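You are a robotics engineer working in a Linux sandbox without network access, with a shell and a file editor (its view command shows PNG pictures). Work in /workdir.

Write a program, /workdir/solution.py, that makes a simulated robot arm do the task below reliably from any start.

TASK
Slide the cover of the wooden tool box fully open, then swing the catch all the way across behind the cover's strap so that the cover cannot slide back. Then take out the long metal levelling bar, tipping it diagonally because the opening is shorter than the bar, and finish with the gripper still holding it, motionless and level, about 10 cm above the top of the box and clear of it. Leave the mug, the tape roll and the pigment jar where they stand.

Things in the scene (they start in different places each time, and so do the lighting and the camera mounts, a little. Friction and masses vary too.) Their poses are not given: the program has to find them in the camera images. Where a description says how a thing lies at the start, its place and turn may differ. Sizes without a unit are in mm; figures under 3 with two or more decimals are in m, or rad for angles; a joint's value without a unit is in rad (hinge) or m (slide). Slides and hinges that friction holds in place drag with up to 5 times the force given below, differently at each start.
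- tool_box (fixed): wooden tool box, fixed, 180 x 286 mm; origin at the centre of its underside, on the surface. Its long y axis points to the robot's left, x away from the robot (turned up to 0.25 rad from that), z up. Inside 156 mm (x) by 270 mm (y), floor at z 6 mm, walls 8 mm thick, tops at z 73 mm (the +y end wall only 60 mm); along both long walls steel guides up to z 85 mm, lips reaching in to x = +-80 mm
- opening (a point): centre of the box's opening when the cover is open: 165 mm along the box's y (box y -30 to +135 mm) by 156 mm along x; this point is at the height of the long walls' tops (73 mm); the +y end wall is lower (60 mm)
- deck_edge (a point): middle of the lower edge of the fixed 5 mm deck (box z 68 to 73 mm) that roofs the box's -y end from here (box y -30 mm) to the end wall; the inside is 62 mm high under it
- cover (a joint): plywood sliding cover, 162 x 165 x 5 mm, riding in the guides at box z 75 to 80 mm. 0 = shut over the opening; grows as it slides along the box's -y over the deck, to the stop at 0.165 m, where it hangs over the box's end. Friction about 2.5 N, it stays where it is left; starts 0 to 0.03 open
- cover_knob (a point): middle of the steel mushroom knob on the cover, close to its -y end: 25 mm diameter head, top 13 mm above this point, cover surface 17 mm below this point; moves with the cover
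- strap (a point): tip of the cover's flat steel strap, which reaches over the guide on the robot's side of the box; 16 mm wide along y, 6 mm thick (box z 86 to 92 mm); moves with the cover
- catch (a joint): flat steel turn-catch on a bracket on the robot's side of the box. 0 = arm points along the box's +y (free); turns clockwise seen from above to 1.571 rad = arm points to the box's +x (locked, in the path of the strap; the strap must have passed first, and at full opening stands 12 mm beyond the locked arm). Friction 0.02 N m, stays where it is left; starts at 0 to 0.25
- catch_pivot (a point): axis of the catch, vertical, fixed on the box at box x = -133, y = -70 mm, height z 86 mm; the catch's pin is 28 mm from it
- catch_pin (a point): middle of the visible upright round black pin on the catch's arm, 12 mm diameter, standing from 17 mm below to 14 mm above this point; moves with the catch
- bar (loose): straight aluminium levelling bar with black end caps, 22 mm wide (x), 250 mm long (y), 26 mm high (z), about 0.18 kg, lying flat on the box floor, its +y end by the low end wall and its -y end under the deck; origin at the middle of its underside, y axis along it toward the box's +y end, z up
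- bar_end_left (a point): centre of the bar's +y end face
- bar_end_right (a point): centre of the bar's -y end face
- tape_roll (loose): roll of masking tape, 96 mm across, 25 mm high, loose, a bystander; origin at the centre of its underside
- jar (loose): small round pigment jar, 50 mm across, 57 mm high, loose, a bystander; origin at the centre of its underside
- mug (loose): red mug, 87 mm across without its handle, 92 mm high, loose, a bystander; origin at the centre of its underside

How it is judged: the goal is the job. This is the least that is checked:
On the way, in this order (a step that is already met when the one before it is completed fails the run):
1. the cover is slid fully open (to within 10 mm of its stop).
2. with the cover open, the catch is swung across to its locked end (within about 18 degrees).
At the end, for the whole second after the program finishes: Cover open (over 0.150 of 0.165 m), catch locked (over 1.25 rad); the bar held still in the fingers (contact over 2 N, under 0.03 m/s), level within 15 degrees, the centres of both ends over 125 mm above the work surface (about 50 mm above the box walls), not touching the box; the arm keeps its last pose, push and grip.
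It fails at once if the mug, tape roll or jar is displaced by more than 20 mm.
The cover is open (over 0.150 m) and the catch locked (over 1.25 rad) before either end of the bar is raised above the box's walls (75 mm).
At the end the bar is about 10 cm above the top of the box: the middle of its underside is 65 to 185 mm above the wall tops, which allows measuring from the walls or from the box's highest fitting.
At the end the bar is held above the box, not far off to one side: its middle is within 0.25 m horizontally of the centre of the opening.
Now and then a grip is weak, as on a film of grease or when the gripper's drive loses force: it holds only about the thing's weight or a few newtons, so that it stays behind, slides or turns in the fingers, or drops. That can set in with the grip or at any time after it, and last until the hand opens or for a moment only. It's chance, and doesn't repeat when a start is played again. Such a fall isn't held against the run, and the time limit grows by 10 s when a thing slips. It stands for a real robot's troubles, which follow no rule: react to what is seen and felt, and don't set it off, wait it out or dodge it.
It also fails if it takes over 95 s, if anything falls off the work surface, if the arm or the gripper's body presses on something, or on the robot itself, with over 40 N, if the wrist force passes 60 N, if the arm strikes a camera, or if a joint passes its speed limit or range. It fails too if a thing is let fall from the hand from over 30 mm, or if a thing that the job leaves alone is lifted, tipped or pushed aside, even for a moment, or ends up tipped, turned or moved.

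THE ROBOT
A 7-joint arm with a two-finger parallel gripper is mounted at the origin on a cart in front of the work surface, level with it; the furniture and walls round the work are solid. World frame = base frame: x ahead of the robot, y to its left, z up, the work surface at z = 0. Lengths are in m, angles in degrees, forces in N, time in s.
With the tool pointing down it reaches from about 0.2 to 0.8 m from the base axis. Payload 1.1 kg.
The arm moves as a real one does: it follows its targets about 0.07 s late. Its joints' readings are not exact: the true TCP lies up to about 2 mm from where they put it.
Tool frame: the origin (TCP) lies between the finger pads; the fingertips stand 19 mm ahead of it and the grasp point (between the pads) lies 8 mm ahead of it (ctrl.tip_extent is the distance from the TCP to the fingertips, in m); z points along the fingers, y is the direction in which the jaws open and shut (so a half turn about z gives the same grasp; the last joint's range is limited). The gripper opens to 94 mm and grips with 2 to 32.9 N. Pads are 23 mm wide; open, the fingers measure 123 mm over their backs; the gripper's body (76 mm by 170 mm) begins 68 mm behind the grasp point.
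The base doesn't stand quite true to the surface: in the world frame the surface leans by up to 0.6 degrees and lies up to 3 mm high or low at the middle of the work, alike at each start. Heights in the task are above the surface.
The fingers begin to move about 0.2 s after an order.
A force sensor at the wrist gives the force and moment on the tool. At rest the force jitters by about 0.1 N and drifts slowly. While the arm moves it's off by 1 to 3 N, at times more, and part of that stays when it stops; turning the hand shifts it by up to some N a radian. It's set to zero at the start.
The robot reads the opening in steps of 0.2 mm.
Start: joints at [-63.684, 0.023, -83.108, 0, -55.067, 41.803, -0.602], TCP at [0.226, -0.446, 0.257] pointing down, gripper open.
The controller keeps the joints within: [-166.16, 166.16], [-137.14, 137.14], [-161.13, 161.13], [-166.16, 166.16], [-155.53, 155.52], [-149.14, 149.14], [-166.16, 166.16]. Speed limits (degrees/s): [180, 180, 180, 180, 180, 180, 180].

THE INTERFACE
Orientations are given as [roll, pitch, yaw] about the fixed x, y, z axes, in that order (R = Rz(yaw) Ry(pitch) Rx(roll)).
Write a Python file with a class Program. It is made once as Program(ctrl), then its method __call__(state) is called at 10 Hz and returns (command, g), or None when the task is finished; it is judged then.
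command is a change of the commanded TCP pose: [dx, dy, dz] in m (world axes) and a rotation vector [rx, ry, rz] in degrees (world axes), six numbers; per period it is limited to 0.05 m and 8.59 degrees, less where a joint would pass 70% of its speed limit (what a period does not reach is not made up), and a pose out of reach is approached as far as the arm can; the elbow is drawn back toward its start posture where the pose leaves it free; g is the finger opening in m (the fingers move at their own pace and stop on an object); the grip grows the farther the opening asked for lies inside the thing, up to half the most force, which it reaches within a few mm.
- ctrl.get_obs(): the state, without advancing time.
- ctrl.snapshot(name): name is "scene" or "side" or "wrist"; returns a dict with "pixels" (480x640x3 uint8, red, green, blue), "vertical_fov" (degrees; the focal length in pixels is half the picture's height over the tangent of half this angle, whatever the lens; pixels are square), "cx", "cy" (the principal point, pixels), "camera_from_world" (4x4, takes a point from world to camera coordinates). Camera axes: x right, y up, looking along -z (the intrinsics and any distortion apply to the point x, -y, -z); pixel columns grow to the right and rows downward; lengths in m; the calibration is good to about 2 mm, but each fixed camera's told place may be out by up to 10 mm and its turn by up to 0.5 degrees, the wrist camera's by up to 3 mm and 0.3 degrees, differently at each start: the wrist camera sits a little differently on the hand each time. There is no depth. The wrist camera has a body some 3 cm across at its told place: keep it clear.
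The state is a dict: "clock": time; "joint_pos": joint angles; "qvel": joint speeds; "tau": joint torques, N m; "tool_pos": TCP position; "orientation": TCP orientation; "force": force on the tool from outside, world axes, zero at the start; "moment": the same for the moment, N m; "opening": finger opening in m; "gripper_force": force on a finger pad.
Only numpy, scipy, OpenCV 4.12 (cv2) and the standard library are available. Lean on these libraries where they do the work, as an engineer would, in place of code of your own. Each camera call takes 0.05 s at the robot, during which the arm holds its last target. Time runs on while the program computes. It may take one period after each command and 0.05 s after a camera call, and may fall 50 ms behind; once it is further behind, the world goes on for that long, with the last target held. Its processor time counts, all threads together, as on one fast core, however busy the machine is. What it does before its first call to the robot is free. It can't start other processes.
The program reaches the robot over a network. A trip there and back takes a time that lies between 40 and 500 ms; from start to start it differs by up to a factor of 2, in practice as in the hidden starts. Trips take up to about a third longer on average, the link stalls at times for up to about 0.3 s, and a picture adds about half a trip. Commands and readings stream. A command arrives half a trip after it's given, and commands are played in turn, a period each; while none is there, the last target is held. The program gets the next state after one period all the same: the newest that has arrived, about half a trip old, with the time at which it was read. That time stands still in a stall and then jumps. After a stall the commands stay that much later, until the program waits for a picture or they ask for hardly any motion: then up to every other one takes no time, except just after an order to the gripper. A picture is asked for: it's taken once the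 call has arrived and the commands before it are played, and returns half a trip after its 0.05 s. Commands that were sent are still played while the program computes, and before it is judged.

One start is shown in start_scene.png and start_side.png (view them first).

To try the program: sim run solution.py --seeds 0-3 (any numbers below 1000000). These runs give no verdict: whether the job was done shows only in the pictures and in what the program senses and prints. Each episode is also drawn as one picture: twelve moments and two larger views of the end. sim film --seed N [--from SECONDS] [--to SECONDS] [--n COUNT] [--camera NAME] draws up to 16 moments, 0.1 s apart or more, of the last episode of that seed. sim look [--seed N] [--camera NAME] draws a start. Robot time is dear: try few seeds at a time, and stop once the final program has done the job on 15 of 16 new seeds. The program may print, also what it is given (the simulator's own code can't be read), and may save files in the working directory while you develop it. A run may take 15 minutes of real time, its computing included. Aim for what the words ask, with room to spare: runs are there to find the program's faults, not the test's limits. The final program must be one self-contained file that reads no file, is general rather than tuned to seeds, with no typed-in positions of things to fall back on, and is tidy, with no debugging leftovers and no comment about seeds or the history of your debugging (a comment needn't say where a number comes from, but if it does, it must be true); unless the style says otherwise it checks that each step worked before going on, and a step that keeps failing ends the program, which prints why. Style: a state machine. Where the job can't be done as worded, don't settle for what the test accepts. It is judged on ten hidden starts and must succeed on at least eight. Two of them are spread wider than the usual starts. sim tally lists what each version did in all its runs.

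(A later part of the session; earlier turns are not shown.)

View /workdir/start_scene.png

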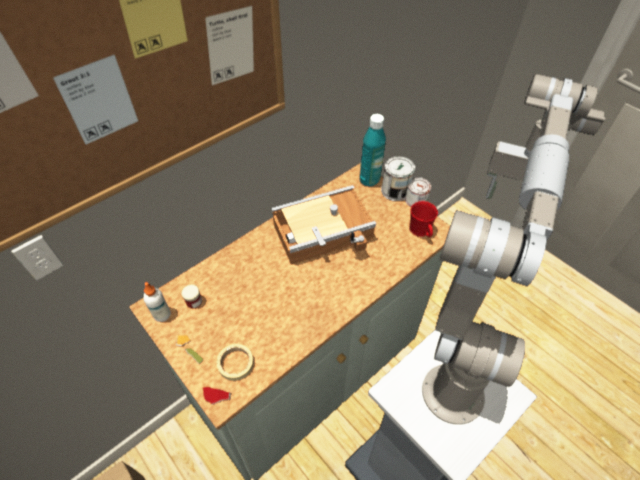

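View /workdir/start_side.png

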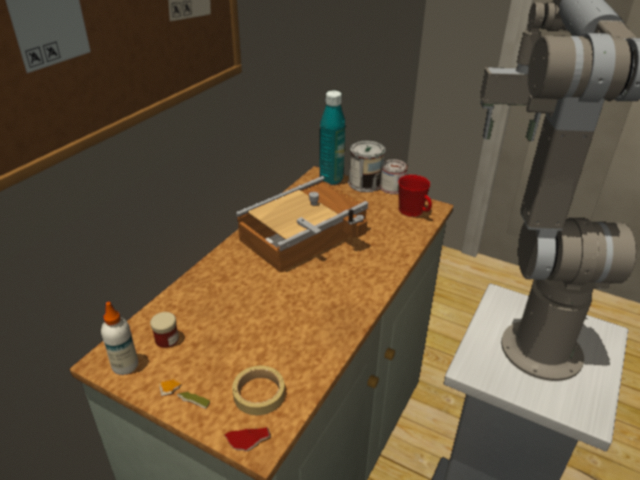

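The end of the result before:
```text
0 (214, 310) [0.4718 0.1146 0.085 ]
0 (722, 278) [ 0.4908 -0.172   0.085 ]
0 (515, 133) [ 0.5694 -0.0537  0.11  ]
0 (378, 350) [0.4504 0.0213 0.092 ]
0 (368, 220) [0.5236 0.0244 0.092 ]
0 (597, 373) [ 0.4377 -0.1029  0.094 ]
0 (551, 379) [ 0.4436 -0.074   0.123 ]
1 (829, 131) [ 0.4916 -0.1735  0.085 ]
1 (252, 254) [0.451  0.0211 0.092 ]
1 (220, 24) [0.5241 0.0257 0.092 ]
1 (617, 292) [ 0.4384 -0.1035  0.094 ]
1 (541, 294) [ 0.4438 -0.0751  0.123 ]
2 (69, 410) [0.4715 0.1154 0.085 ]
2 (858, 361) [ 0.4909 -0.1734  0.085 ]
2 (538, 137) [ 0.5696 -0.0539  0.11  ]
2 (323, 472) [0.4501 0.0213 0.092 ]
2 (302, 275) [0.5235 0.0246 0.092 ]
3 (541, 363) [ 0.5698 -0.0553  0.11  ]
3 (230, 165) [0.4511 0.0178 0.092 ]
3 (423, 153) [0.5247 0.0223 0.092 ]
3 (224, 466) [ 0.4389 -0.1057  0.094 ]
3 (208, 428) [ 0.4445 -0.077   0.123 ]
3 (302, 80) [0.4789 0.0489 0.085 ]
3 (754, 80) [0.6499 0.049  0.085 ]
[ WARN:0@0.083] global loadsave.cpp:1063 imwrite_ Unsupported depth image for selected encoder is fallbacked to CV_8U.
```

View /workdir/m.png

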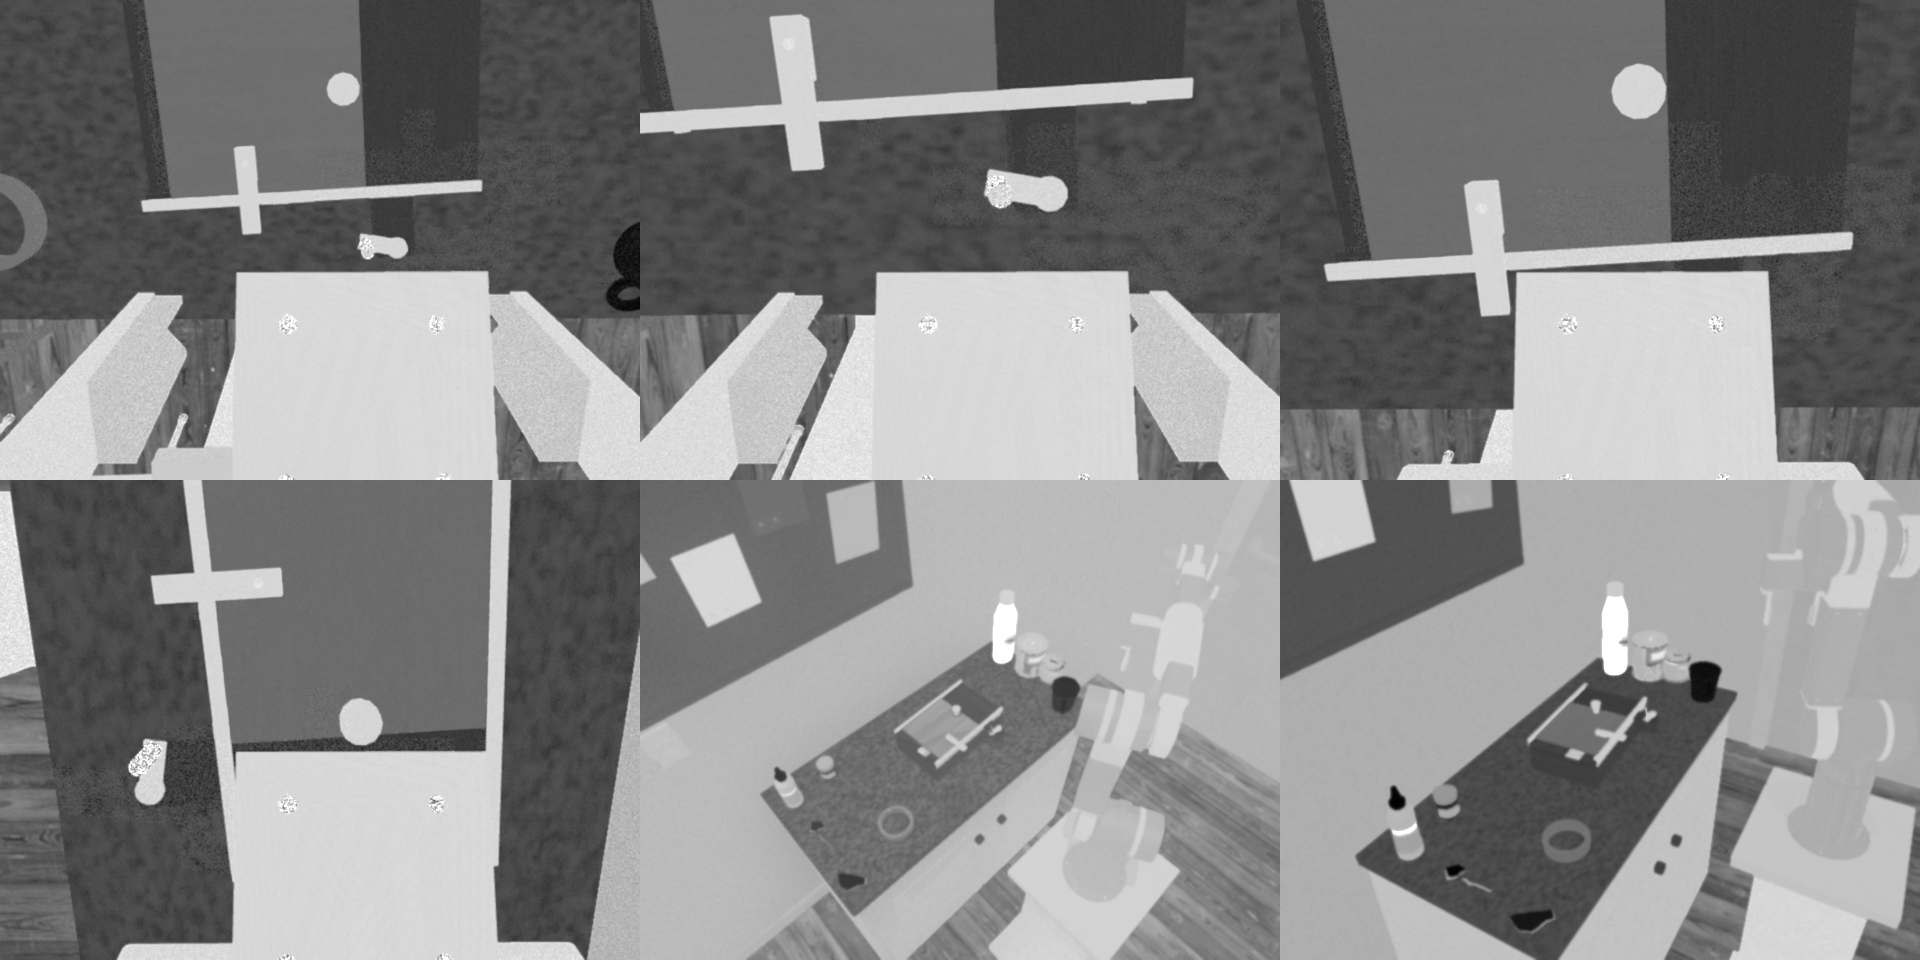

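```bash
cd /workdir; cat > solution.py <<'E'
"""Open the tool box's cover, lock it with the catch and take out the levelling bar.

Units are metres, radians and newtons; poses are 4x4 matrices. Metal is told from
wood and cork by its blue-to-red ratio, which shadows hardly change.
"""
import cv2
import numpy as np
from scipy.ndimage import gaussian_filter1d, map_coordinates
from scipy.optimize import least_squares
from scipy.spatial.transform import Rotation, Slerp
from scipy.stats import theilslopes

rad = np.radians
PERIOD = 0.1
UP = np.array([0.0, 0.0, 1.0])

# The tool box, in its own frame.
BOX_LENGTH, INSIDE_X, FLOOR_Z = 0.286, 0.078, 0.006
GUIDE_X, GUIDE_WIDTH, GUIDE_BOTTOM, GUIDE_TOP = 0.085, 0.010, 0.081, 0.085
DECK_Y, END_WALL_Y, END_WALL_TOP, WALL = -0.030, 0.135, 0.060, 0.008
COVER_TOP, COVER_TRAVEL = 0.080, 0.165
KNOB_Y, KNOB_RADIUS, KNOB_TOP = -0.015, 0.0125, 0.110
STRAP_X, STRAP_Y, STRAP_WIDTH, STRAP_TOP = (-0.113, -0.039), 0.068, 0.016, 0.092
PIVOT = np.array([-0.133, -0.070, 0.0])
PIN_ARM, PIN_RADIUS, PIN_TOP, LOCKED = 0.028, 0.006, 0.123, np.pi / 2
BAR_WIDTH, BAR_LENGTH, BAR_HEIGHT = 0.022, 0.250, 0.026

# The hand.
GRASP_AHEAD, FINGER_WIDTH, FINGER_THICKNESS = 0.008, 0.023, 0.0145

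METAL_RATIO = 0.76


# ---------------------------------------------------------------- geometry

def pose(position=(0, 0, 0), yaw=0.0, tilt=0.0):
    """A pose tilted about its x axis, then turned about z."""
    result = np.eye(4)
    result[:3, :3] = Rotation.from_euler("xz", [tilt, yaw]).as_matrix()
    result[:3, 3] = position
    return result


def hand_down(position, yaw):
    return pose(position, yaw, np.pi)


def transform(frame, points):
    return np.asarray(points) @ frame[:3, :3].T + frame[:3, 3]


def yaw_of(frame):
    return np.arctan2(frame[1, 0], frame[0, 0])


def difference(start, end):
    """The shift and the rotation vector, in world axes, from one pose to another."""
    turn = Rotation.from_matrix(end[:3, :3] @ start[:3, :3].T)
    return end[:3, 3] - start[:3, 3], turn.as_rotvec()


def grid(xs, ys, zs):
    return np.stack(np.meshgrid(xs, ys, zs, indexing="ij"), -1).reshape(-1, 3)


def circle(centre, radius):
    angles = np.linspace(0, 2 * np.pi, 24, endpoint=False)
    return centre + radius * np.c_[np.cos(angles), np.sin(angles), 0 * angles]


GUIDES = [grid([x - GUIDE_WIDTH / 2, x + GUIDE_WIDTH / 2], [-BOX_LENGTH / 2, BOX_LENGTH / 2],
               [GUIDE_BOTTOM, GUIDE_TOP]) for x in (-GUIDE_X, GUIDE_X)]


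# ------------------------------------------------------------------ vision

class View:
    """A calibrated picture, reduced to its blue-to-red ratio."""

    def __init__(self, shot):
        self.from_world = np.asarray(shot["camera_from_world"])
        self.pose = np.linalg.inv(self.from_world)
        pixels = cv2.GaussianBlur(shot["pixels"].astype(np.float32), (0, 0), 0.7)
        self.focal = len(pixels) / 2 / np.tan(rad(shot["vertical_fov"]) / 2)
        self.centre = np.array([shot["cx"], shot["cy"]])
        self.ratio = (pixels[..., 2] + 2) / (pixels[..., 0] + 2)

    def project(self, points):
        local = transform(self.from_world, points)
        return self.centre + self.focal * local[..., :2] / local[..., 2:] * [-1, 1]

    def rays(self, pixels):
        """World directions through pixels, scaled to unit depth."""
        flat = (np.asarray(pixels) - self.centre) / self.focal * [1, -1]
        return np.concatenate([flat, -np.ones_like(flat[..., :1])], -1) @ self.pose[:3, :3].T

    def sample(self, pixels):
        """The ratio at the pixels; NaN outside the picture."""
        return map_coordinates(self.ratio, [pixels[..., 1], pixels[..., 0]], order=1, cval=np.nan)

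    def metal(self, points):
        """How much world points look like metal: 0 to 1, and 0.5 where unseen."""
        level = 0.5 + (self.sample(self.project(points)) - METAL_RATIO) / 0.3
        return np.nan_to_num(np.clip(level, 0, 1), nan=0.5)


class WristView(View):
    """A wrist picture, white-balanced on the hand's grey plate and cut off above it."""

    def __init__(self, shot, rows=None):
        super().__init__(shot)
        self.ratio /= np.median(self.ratio[400:, 290:350])
        if rows is None:
            plate = np.mean(self.ratio[:400, 290:350] > METAL_RATIO, axis=1) > 0.6
            rows = max(np.flatnonzero(~plate), default=240) - 8
        self.rows = rows
        self.ratio = self.ratio[:rows]


def search_box(views, centre, reach, yaws, cell):
    """Find the pair of steel guides in a plan view; returns the box's pose and a score."""
    axis = np.arange(-reach, reach, cell)
    plan = grid(axis, axis, [GUIDE_TOP - 0.002])
    side, flank, length = (round(d / cell) for d in (GUIDE_X, 0.018, BOX_LENGTH))
    best, best_score = None, -np.inf
    for yaw in yaws:
        frame = pose(centre, yaw)
        points = transform(frame, plan)
        score = 0.0
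        for view in views:
            ratio = np.minimum(view.sample(view.project(points)), 1).reshape(len(axis), -1)
            beside = np.maximum(np.roll(ratio, flank, 0), np.roll(ratio, -flank, 0))
            ridge = np.clip(np.nan_to_num(ratio - beside), 0, 0.25) / 0.25
            line = cv2.blur(ridge, (length | 1, 3), borderType=cv2.BORDER_CONSTANT)
            score = score + (np.roll(line, side, 0) + np.roll(line, -side, 0)) / 2 / len(views)
        if score.max() > best_score:
            best_score = score.max()
            best = frame @ pose(plan[score.argmax()] * [1, 1, 0])
    return best, best_score


def match_outline(view, frame, corners, reach):
    """Pair points on a metal block's outline with the nearest edges in the picture.

    Returns the points (in the block's frame), the edge pixels and the outline's normals.
    """
    pixels = view.project(transform(frame, corners))
    hull = cv2.convexHull(pixels.astype(np.float32), returnPoints=False).ravel()
    points, normals = [], []
    for a, b in zip(hull, np.roll(hull, -1)):
        along = pixels[b] - pixels[a]
        length = np.linalg.norm(along)
        for share in np.linspace(0, 1, int(min(length / 1.5, 40)) + 2)[1:-1]:
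            points.append(corners[a] + share * (corners[b] - corners[a]))
            normals.append([along[1] / length, -along[0] / length])
    points, normals = np.array(points), np.array(normals)
    start = view.project(transform(frame, points))
    steps = np.arange(-reach, reach + 0.1, 0.25)
    profile = view.sample(start[:, None] + steps[:, None] * normals[:, None])
    edge = (profile[:, :-1] > METAL_RATIO) & (profile[:, 1:] <= METAL_RATIO)
    steps = (steps[:-1] + steps[1:]) / 2
    offset = steps[np.where(edge, abs(steps), np.inf).argmin(1)]
    found = edge.any(1)
    return points[found], (start + offset[:, None] * normals)[found], normals[found]


def fit_box(view, box):
    """Refine the box's place and turn on its guides' outlines; None if they don't match."""
    for reach in (10, 5, 3):
        matches = [match_outline(view, box, guide, reach) for guide in GUIDES]
        points, edges, normals = (np.concatenate(part) for part in zip(*matches))
        if len(points) < 80:
            return None

        def moved(change):
            return box @ pose([change[0], change[1], 0], change[2])

        def errors(change):
            return np.sum((view.project(transform(moved(change), points)) - edges) * normals, 1)

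        box = moved(least_squares(errors, np.zeros(3), loss="soft_l1", f_scale=2.0).x)
    return box


def read_joint(view, values, frame_at, inside, outside):
    """The joint value that puts the inside points, and not the outside ones, on metal."""
    frames = [frame_at(value) for value in values]
    on, off = (view.metal(np.array([transform(f, points) for f in frames])).mean(1)
               for points in (inside, outside))
    score = gaussian_filter1d(on - off, 2)
    return values[score.argmax()] if score.max() > 0.4 else None


def read_cover(view, box):
    """How far the cover is open, from its knob and strap; None if they aren't seen."""
    def outline(margin):
        half = STRAP_WIDTH / 2 + margin
        strap = grid(STRAP_X[1] - np.linspace(0.004, 0.034, 8), [STRAP_Y - half, STRAP_Y + half],
                     [STRAP_TOP])
        return np.r_[circle([0, KNOB_Y, KNOB_TOP - 0.001], KNOB_RADIUS + margin), strap]

    return read_joint(view, np.arange(-0.01, COVER_TRAVEL + 0.01, 0.0005),
                      lambda travel: box @ pose([0, -travel, 0]), outline(-0.002), outline(0.002))


def read_catch(view, box):
    """The catch's angle, from the outline of its arm; None if it isn't seen."""
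    def outline(half):
        return grid([-half, half], np.linspace(0.013, PIN_ARM + 0.005, 12), [STRAP_TOP - 0.001])

    return read_joint(view, np.arange(-0.3, LOCKED + 0.3, 0.015),
                      lambda angle: box @ pose(PIVOT, -angle), outline(0.0045), outline(0.0095))
E
cat > a2.py <<'E'
import pickle,time
from solution import *
np.set_printoptions(precision=4,suppress=True,linewidth=200)
st,c=pickle.load(open('d/p0.pkl','rb'))
t=time.time()
for ns in (['scene'],['side'],['scene','side']):
    b,s=search_box([View(c[n]) for n in ns],[.55,0,0],.42,np.arange(-.5,.51,.04),.004);print(b[:3,3],yaw_of(b),s,time.time()-t)
o=pickle.load(open('d/p1.pkl','rb'));ims=[]
for x in o[:4]:
    v=WristView(x[1]['wrist']);print(v.rows)
    bb=fit_box(v,b)
    if bb is None: bb=pose([.566,-.0233,0],rad(3.85));print('none')
    print(bb[:3,3],yaw_of(bb),read_cover(v,bb),read_catch(v,bb))
E
python3 a2.py
```

```text
[ 0.5557 -0.0277  0.    ] 0.05999999999999973 0.7404603 0.19752192497253418
[ 0.5542 -0.0038  0.    ] 0.05999999999999973 0.9468782 0.38332581520080566
[ 0.555  -0.0157  0.    ] 0.05999999999999973 0.8194645 0.7172508239746094
263
none
[ 0.566  -0.0233  0.    ] 0.06719517620178168 0.01600000000000002 0.22500000000000048
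263
none
[ 0.566  -0.0233  0.    ] 0.06719517620178168 None 0.22500000000000048
263
none
[ 0.566  -0.0233  0.    ] 0.06719517620178168 0.01650000000000002 None
263
none
[ 0.566  -0.0233  0.    ] 0.06719517620178168 0.018500000000000023 None
```

```bash
cd /workdir; cp solution.py vis.py; cat > mot.py <<'E'


# ------------------------------------------------------------------ motion

class Arm:
    """Motion primitives: generators that yield one command per period."""

    def __init__(self, state):
        self.update(state)
        self.target = self.pose.copy()
        self.grip = self.opening

    def update(self, state):
        self.pose = pose(state["tool_pos"])
        self.pose[:3, :3] = Rotation.from_euler("xyz", state["orientation"], degrees=True).as_matrix()
        self.clock, self.force = state["clock"], np.array(state["force"])
        self.opening, self.grip_force = state["opening"], state["gripper_force"]
        self.at_rest = np.abs(state["qvel"]).max() < 1.5

    def command(self, target):
        shift, turn = difference(self.target, target)
        self.target = target
        return np.r_[shift, np.degrees(turn)], self.grip

    def wait(self, seconds):
        for _ in range(round(seconds / PERIOD)):
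            yield self.command(self.target)

    def settle(self):
        """Wait until the readings show the arm at rest on its target, or at rest for good."""
        start = self.clock
        while True:
            yield self.command(self.target)
            shift, turn = difference(self.pose, self.target)
            arrived = np.linalg.norm(shift) < 0.002 and np.linalg.norm(turn) < rad(0.5)
            waited = self.clock - start
            if waited > 1.5 or self.at_rest and waited > (0.25 if arrived else 0.8):
                return

    def move(self, *waypoints, speed=0.25, turn_rate=rad(60), max_force=25.0):
        """Run smoothly through the waypoints; False if stopped by a force on the hand."""
        path, knots = [self.target, *waypoints], [0.0]
        for start, end in zip(path, path[1:]):
            shift, turn = map(np.linalg.norm, difference(start, end))
            knots.append(knots[-1] + max(shift / speed, turn / turn_rate, 1e-3))
        path = np.array(path)
        turns = Slerp(knots, Rotation.from_matrix(path[:, :3, :3]))
        free = self.force
        for phase in np.linspace(0, np.pi, int(knots[-1] / PERIOD) + 5)[1:]:
            at = knots[-1] * (1 - np.cos(phase)) / 2
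            target = pose([np.interp(at, knots, axis) for axis in path[:, :3, 3].T])
            target[:3, :3] = turns(at).as_matrix()
            yield self.command(target)
            if np.linalg.norm(self.force - free) > max_force:
                yield self.command(self.pose)
                yield from self.settle()
                return False
        yield from self.settle()
        return True

    def creep(self, direction, reach, force):
        """Inch along until the resistance rises by the force; returns the pose there, or None.

        The target is never far ahead of the last reading, so a late one can't cause a hard push.
        """
        start, start_target, free = self.pose, self.target, self.force
        sent, deadline = 0.0, self.clock + 1.5 + reach / 0.004
        while self.clock < deadline:
            if (free - self.force) @ direction > force:
                return self.pose
            gone = difference(start, self.pose)[0] @ direction
            if gone > reach - 0.001:
                break
            sent = min(sent + 0.0008, max(sent, gone + 0.004), reach)
            yield self.command(pose(sent * direction) @ start_target)
        return None
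E
cat > pr.py <<'E'
import pickle
class Program:
    def __init__(s,c):
        s.c=c; s.gen=s.run(); s.out=[]; s.log=[]; s.arm=None; s.tag=''
    def __call__(s,st):
        s.st=st
        if s.arm is None: s.arm=Arm(st)
        s.arm.update(st); s.log.append((s.tag,st,s.arm.target))
        r=next(s.gen,None)
        if r is None: pickle.dump((s.out,s.log,s.box),open('/workdir/d/p2.pkl','wb'))
        return r
    def snap(s,n):
        x=s.c.snapshot(n); s.out.append((n,s.st,x)); return x
    def look(s,eye,aim):
        pitch=np.arctan2(eye[0]-aim,eye[2]-.08)-rad(6)
        h=pose(eye); h[:3,:3]=Rotation.from_euler('y',pitch).as_matrix()@hand_down([0,0,0],np.pi)[:3,:3]
        yield from s.arm.move(s.box@h@pose([.073,0,.134]))
        return WristView(s.snap('wrist'))
    def run(s):
        np.set_printoptions(precision=4,suppress=True,linewidth=200);a=s.arm
        s.box,sc=search_box([View(s.snap(n)) for n in ['scene','side']],[.55,0,0],.42,np.arange(-.5,.51,.05),.005)
        print(s.box[:3,3],sc);a.grip=0
        v=yield from s.look([.02,-.01,.55],-.025)
        b,sc=search_box([v],s.box[:3,3],.2,yaw_of(s.box)+np.arange(-.08,.081,.02),.002);print(b[:3,3],sc)
        b=s.box=fit_box(v,b);q=read_cover(v,b);c=read_catch(v,b);print(b[:3,3],yaw_of(b),q,c,v.rows)
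        y=KNOB_Y-q+KNOB_RADIUS+.0115
        H=lambda x,y,z,yaw=-np.pi/2:b@hand_down([x,y,z+.019],yaw)
        yield from a.move(H(0,y+.018,.16),H(0,y+.018,.12))
        yield from a.move(H(0,y+.018,.088),speed=.06)
        s.tag='touch'
        p=yield from a.creep(-UP,.016,4);print('touch',p[2,3]-.019)
        yield from a.wait(.5)
        yield from a.move(H(0,y+.018,.09),speed=.06)
        s.tag='push'
        yield from a.move(H(0,y+q-.165+.008,.09),speed=.05)
        s.tag='creep'
        p=yield from a.creep(-b[:3,1],.022,8);print('stop',None if p is None else (np.linalg.inv(b)@p)[:3,3],y+q-.165)
        yield from a.wait(.5)
        s.tag=''
        yield from a.move(H(0,y+q-.15,.09),H(0,y+q-.15,.15),speed=.1)
        v=yield from s.look([.02,-.01,.55],-.025)
        b=s.box=fit_box(v,b);q=read_cover(v,b);c=read_catch(v,b);print(b[:3,3],yaw_of(b),q,c,v.rows)
        C=lambda an,gap,z:b@pose(PIVOT,-an)@hand_down([-.0205-gap,PIN_ARM,z+.019],-np.pi/2)
        yield from a.move(C(c,.012,.17),C(c,.012,.135))
        yield from a.move(C(c,.012,.102),speed=.06)
        s.tag='arc'
        yield from a.move(*[C(an,0,.102) for an in np.linspace(c,rad(74),10)],speed=.025,turn_rate=rad(35))
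        s.tag='creep2'
        p=yield from a.creep(-b[:3,1],.018,6);print('stop',None if p is None else (np.linalg.inv(b)@p)[:3,3])
        yield from a.wait(.5)
        s.tag=''
        t=pose(b[:3,1]*.012)@a.target
        yield from a.move(t,pose(UP*.05)@t,speed=.1)
        v=yield from s.look([.02,-.01,.55],-.025)
        b=s.box=fit_box(v,b);q=read_cover(v,b);c=read_catch(v,b);print(b[:3,3],yaw_of(b),q,c,v.rows)
        s.snap('side');s.snap('scene')
        v=yield from s.look([.06,.06,.48],0)
        v=yield from s.look([-.07,.06,.48],0)
        yield from a.move(H(0,0,.13))
        s.snap('wrist')
E
cat vis.py mot.py pr.py > p2.py; sim run p2.py --seeds 1; cat > a3.py <<'E'
import pickle,cv2,numpy as np
np.set_printoptions(precision=1,suppress=True,linewidth=200)
o,l,b=pickle.load(open('d/p2.pkl','rb'));B=np.linalg.inv(b)
for t,s,T in l:
    if t: print(t,round(s['clock'],2),(B@T)[:3,3]*1e3,(B@np.r_[s['tool_pos'],1])[:3]*1e3,B[:3,:3]@s['force'],round(s['opening']*1e3,1))
w=[x[2]['pixels'][...,::-1] for x in o][1:]
cv2.imwrite('m.png',np.vstack([np.hstack(w[i:i+3]) for i in (0,3,6)]))
E
python3 a3.py
```

View /workdir/m.png

```text
seed 1: stopped at 4.38 s: the program stopped with an error, or used up its computing time (4.38 s)
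  peaks (forces smoothed over 0.04 s; joint_speed as a share of its limit): {'wrist_N': 0.79, 'joint_speed': 0.23}
  printed:
    Traceback (most recent call last):
      File "/workdir/p2.py", line 297, in __call__
        r=next(s.gen,None)
      File "/workdir/p2.py", line 314, in run
        y=KNOB_Y-q+KNOB_RADIUS+.0115
          ~~~~~~^~
    TypeError: unsupported operand type(s) for -: 'float' and 'NoneType'
    [0.6619 0.0657 0.    ] 0.4988694
    [0.4921 0.0572 0.    ] 0.4729743
    [0.4911 0.0579 0.    ] 0.05736665811786206 None None 258
seed 1 drawn, picture: /workdir/pics/film_3_1.png
1 run
Traceback (most recent call last):
  File "/workdir/a3.py", line 3, in <module>
    o,l,b=pickle.load(open('d/p2.pkl','rb'));B=np.linalg.inv(b)
                      ~~~~^^^^^^^^^^^^^^^^^
FileNotFoundError: [Errno 2] No such file or directory: 'd/p2.pkl'
```

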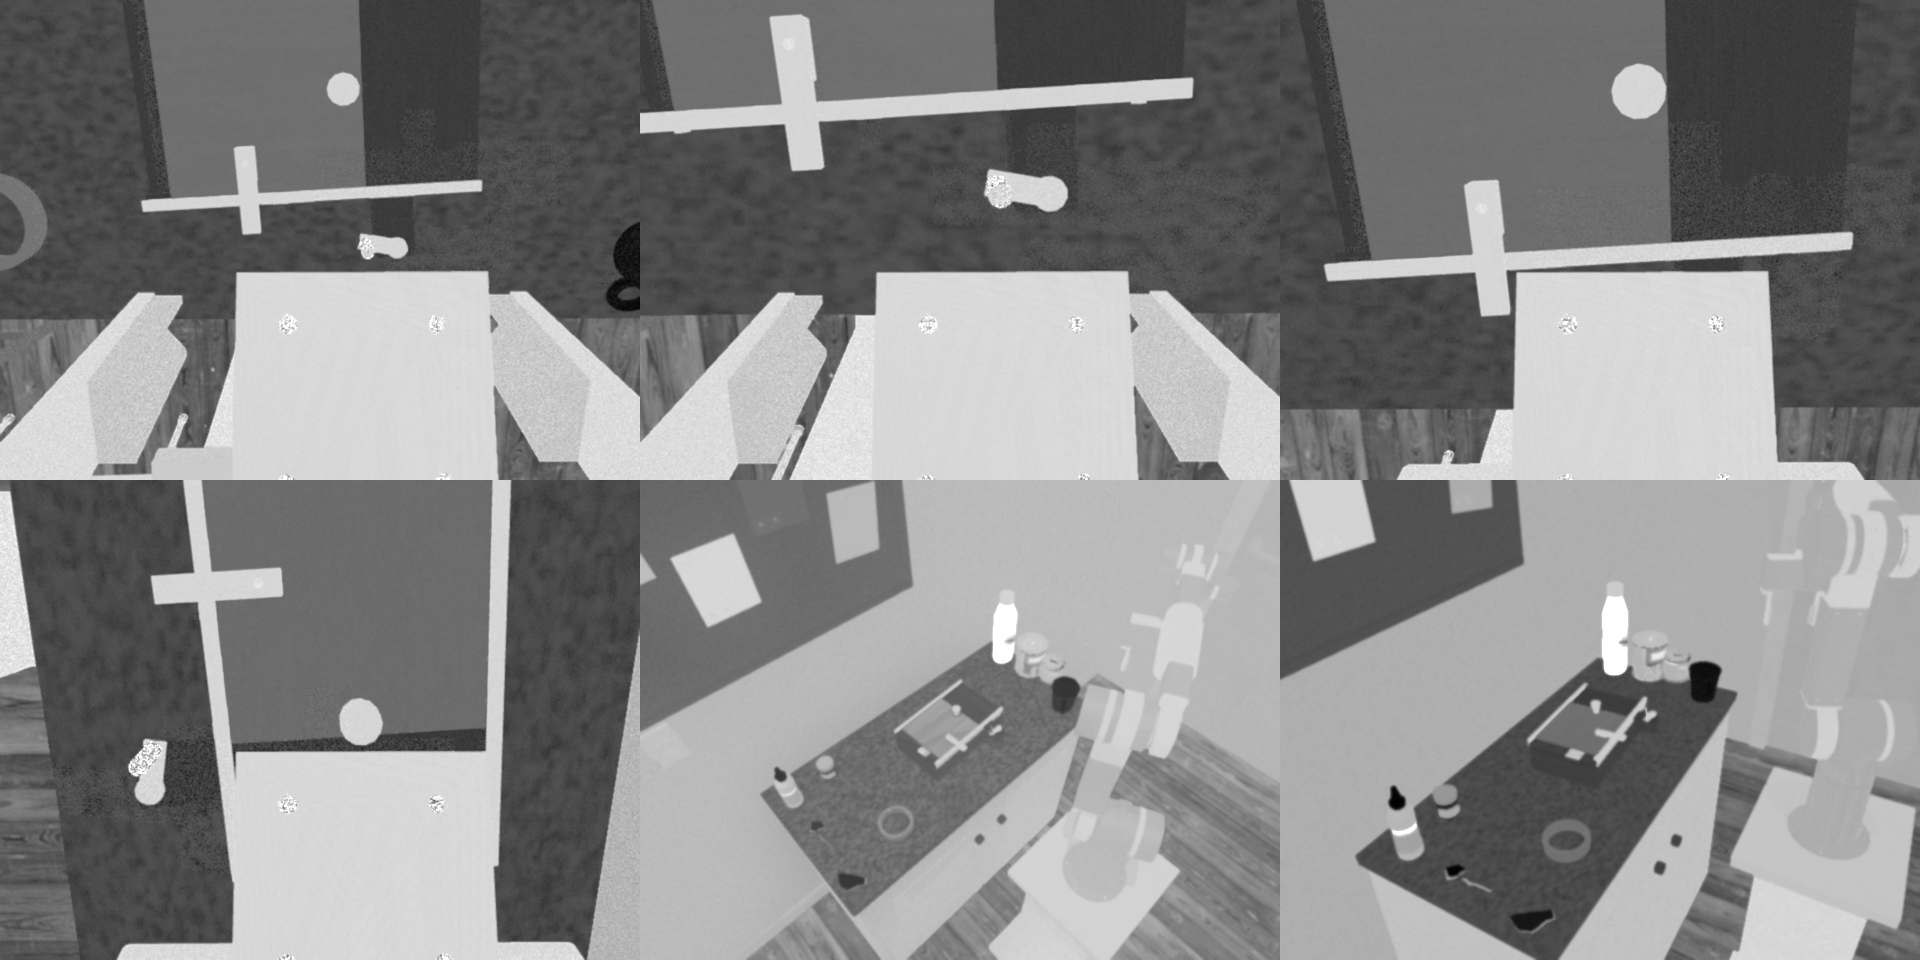

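```bash
cd /workdir; python3 - <<'E'
s=open('vis.py').read()
a=s.index('def search_box');b=s.index('def match_outline')
s=s[:a]+'''def box_evidence(plan, cell):
    """How well each cell of a plan view fits as the centre of the shut box, 0 to 1."""
    def beside(image, x, y=0.0):
        return np.roll(image, (-round(x / cell), -round(y / cell)), (0, 1))

    def mean(image, x, y):
        size = round(y / cell) | 1, round(x / cell) | 1
        return cv2.blur(np.nan_to_num(image), size, borderType=cv2.BORDER_CONSTANT)

    def guide(contrast, x):
        return beside(mean(np.clip(contrast / 0.25, 0, 1), GUIDE_WIDTH, BOX_LENGTH), x)

    # The far guide may stand against the grey wall, so only its inner side counts.
    near = guide(plan - np.maximum(beside(plan, -0.018), beside(plan, 0.018)), -GUIDE_X)
    far = guide(plan - beside(plan, -0.018), GUIDE_X)
    wood = mean(plan, 0.12, 0.06)
    cover_paler_than_deck = (beside(wood, 0, 0.025) - beside(wood, 0, -0.105)) / 0.15
    return np.cbrt(near * far * np.clip(cover_paler_than_deck, 0, 1))


def search_box(views, centre, reach, yaws, cell):
    """The pose near a place that best fits the shut box, or None."""
    axis = np.arange(-reach, reach, cell)
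    cells = grid(axis, axis, [GUIDE_TOP - 0.002])
    best, best_score = None, 0.25
    for yaw in yaws:
        frame = pose(centre, yaw)
        points = transform(frame, cells).reshape(len(axis), len(axis), 3)
        score = np.mean([box_evidence(np.minimum(view.sample(view.project(points)), 1), cell)
                         for view in views], axis=0)
        if score.max() > best_score:
            best, best_score = frame @ pose(cells[score.argmax()] * [1, 1, 0]), score.max()
    return best


'''+s[b:]
open('vis.py','w').write(s)
p=open('pr.py').read()
p=p.replace('s.box,sc=','sc=0;s.box=').replace('b,sc=','b=')
open('pr.py','w').write(p)
E
for s in $(seq 6 19); do sim look --seed $s; done >/dev/null; for s in $(seq 1 10); do sim look --seed $s --camera side; done > /dev/null; ls pics
cat > a2.py <<'E'
import pickle,time,glob
from vis import *
np.set_printoptions(precision=4,suppress=True,linewidth=200)
st,c=pickle.load(open('d/p0.pkl','rb'))
fs=sorted(glob.glob('pics/look_*'),key=lambda f:int(f[10:-4]));fs.pop(6);ims=[]
for i,f in enumerate(fs):
    im=cv2.imread(f);v=View(dict(c['scene' if i<20 else 'side'],pixels=im[...,::-1]))
    b=search_box([v],[.55,0,0],.42,np.arange(-.5,.51,.05),.005)
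    if b is not None:
        print(i,b[:2,3],round(yaw_of(b),2))
        for g in GUIDES: cv2.polylines(im,[cv2.convexHull(v.project(transform(b,g)).round().astype(np.int32))],True,(255,0,0))
    ims.append(im[140:340,160:480])
cv2.imwrite('m.png',np.vstack([np.hstack(ims[i:i+5]) for i in range(0,30,5)]))
E
python3 a2.py
```

View /workdir/m.png

```text
film_2_0.png
film_3_1.png
look_1.png
look_10.png
look_11.png
look_12.png
look_13.png
look_14.png
look_15.png
look_16.png
look_17.png
look_18.png
look_19.png
look_2.png
look_20.png
look_21.png
look_22.png
look_23.png
look_24.png
look_25.png
look_26.png
look_27.png
look_28.png
look_29.png
look_3.png
look_30.png
look_31.png
look_4.png
look_5.png
look_6.png
look_7.png
look_8.png
look_9.png
0 [ 0.5562 -0.0247] 0.05
1 [0.62 0.03] -0.0
2 [0.5732 0.0215] -0.5
3 [0.5577 0.0081] -0.3
4 [0.5993 0.092 ] -0.2
5 [ 0.495 -0.015] -0.0
6 [ 0.5519 -0.0157] -0.2
7 [0.5639 0.1622] 0.1
8 [0.5271 0.0279] 0.1
9 [0.595 0.06 ] -0.0
10 [ 0.5414 -0.0235] -0.35
11 [0.55 0.  ] -0.5
12 [0.6197 0.1438] -0.1
13 [0.6003 0.1005] -0.1
14 [ 0.4803 -0.1313] 0.25
15 [0.5582 0.0515] -0.45
16 [ 0.6584 -0.0355] -0.05
17 [0.557  0.0194] -0.1
18 [0.534  0.0277] -0.15
19 [0.57  0.149] -0.2
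20 [0.6639 0.0667] 0.1
21 [0.5532 0.0204] -0.4
22 [ 0.5694 -0.0049] -0.25
23 [0.5984 0.1381] -0.2
24 [ 0.5435 -0.0358] 0.1
25 [ 0.5858 -0.0307] -0.15
26 [0.5992 0.1607] 0.1
27 [0.5519 0.0157] 0.2
28 [0.5967 0.0327] -0.05
29 [ 0.5676 -0.0107] -0.3
```

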